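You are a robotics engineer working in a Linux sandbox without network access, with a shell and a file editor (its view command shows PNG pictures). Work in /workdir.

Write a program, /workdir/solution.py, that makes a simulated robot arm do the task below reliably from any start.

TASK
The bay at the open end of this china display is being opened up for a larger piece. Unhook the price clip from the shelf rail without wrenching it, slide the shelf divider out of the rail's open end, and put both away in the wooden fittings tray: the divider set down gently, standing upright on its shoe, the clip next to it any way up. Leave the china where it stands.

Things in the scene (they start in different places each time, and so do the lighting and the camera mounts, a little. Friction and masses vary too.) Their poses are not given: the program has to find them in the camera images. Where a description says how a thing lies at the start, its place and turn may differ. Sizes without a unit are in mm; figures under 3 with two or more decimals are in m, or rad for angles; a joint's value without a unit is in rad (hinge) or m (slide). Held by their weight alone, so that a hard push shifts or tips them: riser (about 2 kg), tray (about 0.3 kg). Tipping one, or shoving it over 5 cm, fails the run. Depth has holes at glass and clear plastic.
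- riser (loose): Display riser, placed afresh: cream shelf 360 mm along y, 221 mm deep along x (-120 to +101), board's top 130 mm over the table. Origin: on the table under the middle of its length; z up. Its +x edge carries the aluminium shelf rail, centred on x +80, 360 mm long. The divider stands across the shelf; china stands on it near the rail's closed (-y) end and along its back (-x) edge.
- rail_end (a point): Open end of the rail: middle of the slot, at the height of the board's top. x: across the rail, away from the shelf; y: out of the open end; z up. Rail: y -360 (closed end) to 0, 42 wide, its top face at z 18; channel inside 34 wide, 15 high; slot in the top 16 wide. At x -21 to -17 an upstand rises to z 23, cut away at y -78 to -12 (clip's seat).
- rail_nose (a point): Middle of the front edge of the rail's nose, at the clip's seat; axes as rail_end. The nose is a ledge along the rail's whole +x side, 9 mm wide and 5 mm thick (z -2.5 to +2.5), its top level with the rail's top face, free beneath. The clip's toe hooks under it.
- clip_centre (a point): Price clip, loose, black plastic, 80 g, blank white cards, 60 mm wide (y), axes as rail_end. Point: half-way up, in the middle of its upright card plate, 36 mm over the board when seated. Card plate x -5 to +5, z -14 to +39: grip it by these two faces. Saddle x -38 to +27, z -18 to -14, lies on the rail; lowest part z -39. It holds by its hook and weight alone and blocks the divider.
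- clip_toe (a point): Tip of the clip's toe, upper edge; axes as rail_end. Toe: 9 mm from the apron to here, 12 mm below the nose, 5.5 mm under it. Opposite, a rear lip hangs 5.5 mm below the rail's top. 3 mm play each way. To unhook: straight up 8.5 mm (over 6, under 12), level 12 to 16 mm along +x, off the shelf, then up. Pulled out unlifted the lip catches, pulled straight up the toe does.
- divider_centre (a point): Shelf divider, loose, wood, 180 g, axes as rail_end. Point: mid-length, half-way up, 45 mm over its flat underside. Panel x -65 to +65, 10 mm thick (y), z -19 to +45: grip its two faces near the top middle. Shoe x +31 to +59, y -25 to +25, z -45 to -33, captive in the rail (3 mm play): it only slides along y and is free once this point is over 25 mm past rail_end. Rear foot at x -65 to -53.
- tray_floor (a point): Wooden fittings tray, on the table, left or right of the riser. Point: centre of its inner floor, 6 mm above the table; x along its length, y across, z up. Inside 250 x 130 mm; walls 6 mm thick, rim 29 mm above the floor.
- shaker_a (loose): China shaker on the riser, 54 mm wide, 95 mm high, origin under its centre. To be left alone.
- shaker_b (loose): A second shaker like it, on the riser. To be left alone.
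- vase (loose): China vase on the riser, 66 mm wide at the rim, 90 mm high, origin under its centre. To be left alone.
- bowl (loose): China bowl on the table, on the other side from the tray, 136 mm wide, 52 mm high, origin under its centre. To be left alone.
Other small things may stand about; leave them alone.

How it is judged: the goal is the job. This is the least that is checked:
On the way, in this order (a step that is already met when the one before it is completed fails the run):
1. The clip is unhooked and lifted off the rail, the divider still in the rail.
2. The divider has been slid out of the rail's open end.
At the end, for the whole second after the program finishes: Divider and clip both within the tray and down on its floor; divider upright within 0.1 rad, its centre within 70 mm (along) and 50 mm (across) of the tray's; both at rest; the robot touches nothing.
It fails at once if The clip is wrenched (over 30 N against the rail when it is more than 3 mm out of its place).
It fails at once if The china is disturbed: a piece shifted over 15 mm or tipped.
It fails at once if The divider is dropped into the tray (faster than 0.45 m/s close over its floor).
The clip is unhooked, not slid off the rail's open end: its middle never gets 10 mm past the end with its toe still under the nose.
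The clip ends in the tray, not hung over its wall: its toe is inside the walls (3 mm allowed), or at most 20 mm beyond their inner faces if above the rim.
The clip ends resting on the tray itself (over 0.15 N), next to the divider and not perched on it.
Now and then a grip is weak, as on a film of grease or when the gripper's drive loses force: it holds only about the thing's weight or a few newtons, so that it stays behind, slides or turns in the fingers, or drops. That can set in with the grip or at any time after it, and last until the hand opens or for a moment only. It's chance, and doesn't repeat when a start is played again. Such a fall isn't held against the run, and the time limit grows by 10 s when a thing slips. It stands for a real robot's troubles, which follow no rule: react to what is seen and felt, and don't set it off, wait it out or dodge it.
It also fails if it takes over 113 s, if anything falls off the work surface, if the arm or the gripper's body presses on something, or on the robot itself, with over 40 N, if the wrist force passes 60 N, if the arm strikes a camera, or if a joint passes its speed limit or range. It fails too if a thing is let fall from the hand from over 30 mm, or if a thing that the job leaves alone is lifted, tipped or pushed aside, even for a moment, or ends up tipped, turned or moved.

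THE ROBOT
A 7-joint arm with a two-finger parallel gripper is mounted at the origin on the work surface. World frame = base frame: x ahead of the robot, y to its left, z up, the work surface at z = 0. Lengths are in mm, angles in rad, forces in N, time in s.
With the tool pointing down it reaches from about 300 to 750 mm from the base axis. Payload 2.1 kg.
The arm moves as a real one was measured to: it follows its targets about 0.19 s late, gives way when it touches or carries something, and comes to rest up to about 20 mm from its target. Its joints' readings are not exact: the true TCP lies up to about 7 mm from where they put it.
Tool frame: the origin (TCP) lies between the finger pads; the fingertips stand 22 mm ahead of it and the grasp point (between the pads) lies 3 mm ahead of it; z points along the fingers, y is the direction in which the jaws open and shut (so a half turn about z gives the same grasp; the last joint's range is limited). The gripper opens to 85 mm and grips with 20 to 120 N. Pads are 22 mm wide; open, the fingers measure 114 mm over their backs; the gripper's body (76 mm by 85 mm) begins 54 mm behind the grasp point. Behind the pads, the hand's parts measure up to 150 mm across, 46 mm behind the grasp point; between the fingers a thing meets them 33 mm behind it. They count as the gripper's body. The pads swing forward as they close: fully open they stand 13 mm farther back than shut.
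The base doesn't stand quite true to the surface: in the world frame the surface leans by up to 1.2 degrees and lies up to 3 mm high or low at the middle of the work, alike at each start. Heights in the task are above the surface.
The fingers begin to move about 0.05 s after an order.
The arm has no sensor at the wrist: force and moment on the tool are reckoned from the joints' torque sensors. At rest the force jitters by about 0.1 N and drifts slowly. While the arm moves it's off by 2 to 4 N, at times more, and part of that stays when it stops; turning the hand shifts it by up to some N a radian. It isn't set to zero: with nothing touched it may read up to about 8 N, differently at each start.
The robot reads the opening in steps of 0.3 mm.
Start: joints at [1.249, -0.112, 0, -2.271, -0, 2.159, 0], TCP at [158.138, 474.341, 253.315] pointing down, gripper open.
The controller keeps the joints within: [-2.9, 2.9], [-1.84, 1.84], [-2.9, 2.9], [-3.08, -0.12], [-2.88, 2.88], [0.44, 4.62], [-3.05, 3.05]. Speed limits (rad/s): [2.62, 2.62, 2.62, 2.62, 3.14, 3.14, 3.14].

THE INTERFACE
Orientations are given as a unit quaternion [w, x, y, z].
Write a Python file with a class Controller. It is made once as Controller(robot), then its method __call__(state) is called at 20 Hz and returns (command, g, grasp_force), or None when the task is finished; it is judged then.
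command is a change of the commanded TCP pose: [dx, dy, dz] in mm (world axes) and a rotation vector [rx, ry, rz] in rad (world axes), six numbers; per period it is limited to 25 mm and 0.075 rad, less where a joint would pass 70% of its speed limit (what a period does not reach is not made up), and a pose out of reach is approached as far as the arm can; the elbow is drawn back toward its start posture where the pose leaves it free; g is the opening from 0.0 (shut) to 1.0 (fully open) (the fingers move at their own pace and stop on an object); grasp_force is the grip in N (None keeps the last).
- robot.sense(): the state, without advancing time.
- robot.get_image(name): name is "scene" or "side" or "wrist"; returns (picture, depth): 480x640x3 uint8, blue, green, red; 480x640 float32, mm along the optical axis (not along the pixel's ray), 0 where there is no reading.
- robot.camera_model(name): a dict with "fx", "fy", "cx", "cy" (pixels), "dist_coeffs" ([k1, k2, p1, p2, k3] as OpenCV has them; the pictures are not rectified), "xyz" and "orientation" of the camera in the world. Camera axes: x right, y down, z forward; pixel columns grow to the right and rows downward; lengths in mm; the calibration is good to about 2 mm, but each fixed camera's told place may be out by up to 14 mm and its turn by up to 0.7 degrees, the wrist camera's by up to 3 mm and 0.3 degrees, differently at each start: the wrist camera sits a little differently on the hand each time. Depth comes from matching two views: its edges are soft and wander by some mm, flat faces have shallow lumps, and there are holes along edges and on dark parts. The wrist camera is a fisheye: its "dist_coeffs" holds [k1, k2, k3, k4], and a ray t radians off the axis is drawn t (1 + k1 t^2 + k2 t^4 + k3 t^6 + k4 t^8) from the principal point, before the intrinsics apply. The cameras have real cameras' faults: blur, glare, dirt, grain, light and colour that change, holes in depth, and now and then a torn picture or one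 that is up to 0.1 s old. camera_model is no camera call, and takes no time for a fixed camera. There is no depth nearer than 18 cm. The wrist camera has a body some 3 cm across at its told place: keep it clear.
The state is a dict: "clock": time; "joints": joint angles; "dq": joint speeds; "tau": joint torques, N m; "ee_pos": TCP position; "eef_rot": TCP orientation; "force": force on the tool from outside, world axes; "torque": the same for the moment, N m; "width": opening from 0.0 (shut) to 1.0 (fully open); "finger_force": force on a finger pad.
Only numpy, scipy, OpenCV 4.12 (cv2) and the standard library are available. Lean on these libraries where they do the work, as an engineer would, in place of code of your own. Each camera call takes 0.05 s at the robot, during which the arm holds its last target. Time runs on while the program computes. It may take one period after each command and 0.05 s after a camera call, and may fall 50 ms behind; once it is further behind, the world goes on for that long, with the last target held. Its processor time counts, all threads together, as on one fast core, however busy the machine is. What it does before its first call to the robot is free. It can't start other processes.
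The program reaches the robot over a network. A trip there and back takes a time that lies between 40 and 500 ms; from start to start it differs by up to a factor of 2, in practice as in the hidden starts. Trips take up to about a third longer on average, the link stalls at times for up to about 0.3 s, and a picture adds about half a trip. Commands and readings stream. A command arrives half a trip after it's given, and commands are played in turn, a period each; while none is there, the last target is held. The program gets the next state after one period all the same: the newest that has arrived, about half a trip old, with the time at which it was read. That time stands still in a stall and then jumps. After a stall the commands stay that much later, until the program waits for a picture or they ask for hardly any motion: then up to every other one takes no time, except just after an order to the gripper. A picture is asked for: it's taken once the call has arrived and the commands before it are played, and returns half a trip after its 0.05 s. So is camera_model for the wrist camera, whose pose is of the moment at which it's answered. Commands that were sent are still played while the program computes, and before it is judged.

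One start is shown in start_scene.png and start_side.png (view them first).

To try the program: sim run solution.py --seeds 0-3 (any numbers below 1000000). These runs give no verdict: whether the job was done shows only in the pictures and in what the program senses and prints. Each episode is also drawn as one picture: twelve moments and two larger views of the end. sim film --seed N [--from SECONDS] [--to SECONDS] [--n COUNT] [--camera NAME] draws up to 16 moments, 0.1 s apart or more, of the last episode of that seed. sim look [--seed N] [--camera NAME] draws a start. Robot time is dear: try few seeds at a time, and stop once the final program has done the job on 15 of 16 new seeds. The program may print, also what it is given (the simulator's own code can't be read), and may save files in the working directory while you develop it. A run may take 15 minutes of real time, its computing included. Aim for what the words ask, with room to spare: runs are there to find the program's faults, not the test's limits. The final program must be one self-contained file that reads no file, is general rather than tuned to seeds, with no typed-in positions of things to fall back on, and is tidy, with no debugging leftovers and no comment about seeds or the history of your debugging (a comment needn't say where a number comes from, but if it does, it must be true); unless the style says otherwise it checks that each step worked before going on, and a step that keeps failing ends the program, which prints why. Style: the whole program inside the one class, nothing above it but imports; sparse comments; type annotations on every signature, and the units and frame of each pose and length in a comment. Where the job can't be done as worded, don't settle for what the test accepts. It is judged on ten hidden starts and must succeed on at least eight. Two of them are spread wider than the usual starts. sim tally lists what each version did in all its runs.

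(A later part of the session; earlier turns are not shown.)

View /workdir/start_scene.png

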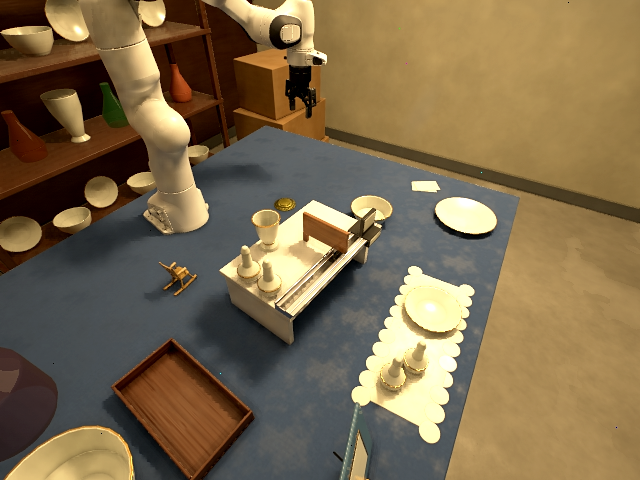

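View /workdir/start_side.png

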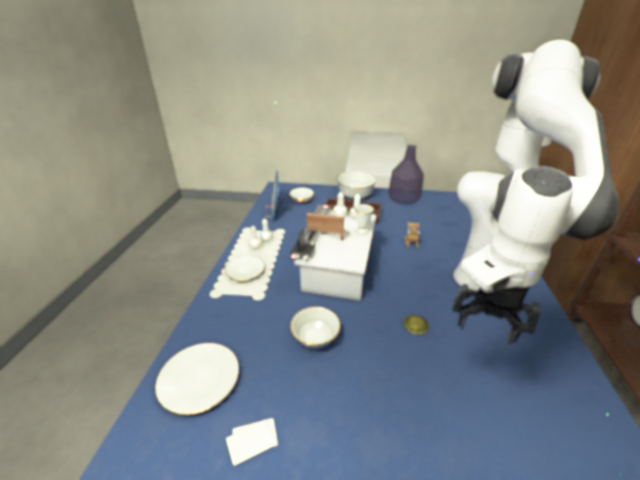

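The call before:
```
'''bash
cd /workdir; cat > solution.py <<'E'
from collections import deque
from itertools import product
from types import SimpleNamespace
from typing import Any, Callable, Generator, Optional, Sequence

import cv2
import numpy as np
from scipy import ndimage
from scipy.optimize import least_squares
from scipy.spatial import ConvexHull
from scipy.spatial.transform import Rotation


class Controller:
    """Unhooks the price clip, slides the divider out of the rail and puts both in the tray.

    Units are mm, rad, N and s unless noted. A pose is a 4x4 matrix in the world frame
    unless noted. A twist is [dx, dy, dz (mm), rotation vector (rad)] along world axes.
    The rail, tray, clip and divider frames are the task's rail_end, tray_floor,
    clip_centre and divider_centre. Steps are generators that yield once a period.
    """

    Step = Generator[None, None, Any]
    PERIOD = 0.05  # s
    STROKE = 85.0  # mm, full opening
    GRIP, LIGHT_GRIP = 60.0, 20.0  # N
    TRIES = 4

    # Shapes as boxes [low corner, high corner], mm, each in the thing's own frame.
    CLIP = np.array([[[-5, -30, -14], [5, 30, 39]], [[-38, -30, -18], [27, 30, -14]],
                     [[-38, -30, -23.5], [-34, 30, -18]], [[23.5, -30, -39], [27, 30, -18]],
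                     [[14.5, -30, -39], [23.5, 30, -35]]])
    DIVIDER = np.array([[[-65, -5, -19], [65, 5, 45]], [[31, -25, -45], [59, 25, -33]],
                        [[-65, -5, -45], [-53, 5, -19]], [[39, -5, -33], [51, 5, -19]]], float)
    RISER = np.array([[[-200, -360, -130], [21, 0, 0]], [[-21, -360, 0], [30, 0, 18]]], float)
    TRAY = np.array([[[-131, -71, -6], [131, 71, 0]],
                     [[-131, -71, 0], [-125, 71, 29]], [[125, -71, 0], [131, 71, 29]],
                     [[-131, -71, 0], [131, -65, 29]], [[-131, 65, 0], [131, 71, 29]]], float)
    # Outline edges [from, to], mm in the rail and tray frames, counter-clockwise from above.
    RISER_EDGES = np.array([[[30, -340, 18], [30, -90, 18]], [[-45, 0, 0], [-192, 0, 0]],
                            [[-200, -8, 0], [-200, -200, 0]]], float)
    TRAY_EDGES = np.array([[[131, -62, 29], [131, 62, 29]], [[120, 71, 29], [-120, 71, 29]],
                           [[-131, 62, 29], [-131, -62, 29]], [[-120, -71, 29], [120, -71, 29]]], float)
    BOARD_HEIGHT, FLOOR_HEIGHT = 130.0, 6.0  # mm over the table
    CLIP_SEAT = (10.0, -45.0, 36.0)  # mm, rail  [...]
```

View /workdir/m.png

```text
[587.1  107.1   -0.05] [490.3  412.5    0.11] [0.76, 0.32, 0.68] 0.41 3.96
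[642.1  250.2   -0.14] [ 546.8  -306.3     0.03] [0.8, 0.79, 0.23] 0.23 3.95
[639.6  221.6    0.01] [590.8  324.5    0.07] [0.8, 0.25, 0.62] 0.21 3.9
[641.4  131.4   -0.14] [ 567.2  -331.      0.11] [0.83, 0.82, 0.2] 0.24 3.99
[557.8  265.1   -0.02] [462.1  437.9    0.07] [0.8, 0.24, 0.58] 0.28 4.08
[517.8  107.6    0.07] [ 451.2  -416.4     0.03] [0.8, 0.76, 0.18] 0.23 4.0
[579.7  296.2   -0.11] [382.7  416.4    0.11] [0.83, 0.17, 0.65] 0.21 3.97
[640.4 297.7   0.1] [ 615.3  -287.1    -0.01] [0.79, 0.78, 0.21] 0.23 3.94
[593.6  134.4   -0.11] [406.3  337.3    0.03] [0.82, 0.27, 0.61] 0.23 3.92
[535.8  253.9   -0.14] [486.3  429.1    0.07] [0.67, 0.19, 0.67] 0.33 3.98
[600.9  161.    -0.11] [ 478.5  -353.2     0.07] [0.8, 0.79, 0.2] 0.24 4.18
[590.7   91.1   -0.08] [538.1  332.8    0.03] [0.84, 0.47, 0.62] 0.3 4.08
[595.6  205.5  130.     0.     0.     0.13] [ 542.1  -281.7     6.      0.      0.     -0.05]
  snap [598.4   202.3   134.8    -0.005  -0.001   0.123] [0.9 1.  1. ]
  snap [598.4   202.4   134.8    -0.005  -0.001   0.123] [0.9 1.  1. ]
0 True 0.39061407399999837 -225.0
 clip [  8.8   -43.5    35.8    -0.      0.001   0.001]
 find [  8.5   -43.7    36.2    -0.009   0.02    0.014] 0.23893889499999688
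 find [ -45.9   -221.7     40.9     -0.005   -0.031   -0.   ] 0.2285000150000016
  snap [598.2   198.5   134.1    -0.01   -0.      0.122] [0.4 1.  1. ]
  snap [598.2   198.3   134.1    -0.01   -0.      0.122] [0.433 1.    1.   ]
2 True 0.3370329749999996 -225.0
 clip [  9.  -42.3  35.8  -0.   -0.    0. ]
 find [  8.9   -42.1    35.4    -0.016   0.002   0.002] 0.3007065100000048
 find [ -44.5   -221.6     44.2     -0.       0.008    0.01 ] 0.24169716299999777
  snap [596.4   198.2   132.2    -0.013   0.003   0.133] [0.133 1.    1.   ]
  snap [597.3   197.4   132.2    -0.013   0.002   0.126] [0.133 1.    1.   ]
3 True 0.33698311500000244 None
 clip [  9.4   -45.6    36.     -0.     -0.     -0.001]
 find [  9.4   -45.8    36.1    -0.012  -0.002  -0.009] 0.27223530500000237
 find [ -59.9   -221.6     44.5      0.02     0.005   -3.126] 0.1441406470000004
  snap [594.7   198.9   134.     -0.01    0.002   0.125] [0.533 1.    1.   ]
  snap [594.6   198.8   134.     -0.01    0.002   0.125] [0.5   1.    0.967]
4 True 0.33001294099999967 None
 clip [  9.1 -45.7  35.9  -0.    0.    0. ]
 find [ 17.1   -44.4    35.7     0.035  -0.24    0.003] 0.18842242799999553
 find [ 164.    -155.3   -117.2      1.669    0.755    0.645] 0.15602391699999885
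  snap [ 541.4   -292.5     11.8     -0.015    0.006   -0.062] [1. 1. 1. 1.]
  snap [ 541.4   -291.2     11.8     -0.015    0.006   -0.06 ] [0.933 1.    1.    1.   ]
5 True 0.33720349200000044
  snap [ 541.4   -290.9     11.3     -0.016    0.007   -0.059] [0.933 0.833 1.    1.   ]
  snap [ 541.5   -290.9     11.3     -0.016    0.007   -0.061] [1.    0.833 1.    1.   ]
6 True 0.344012081999999
```

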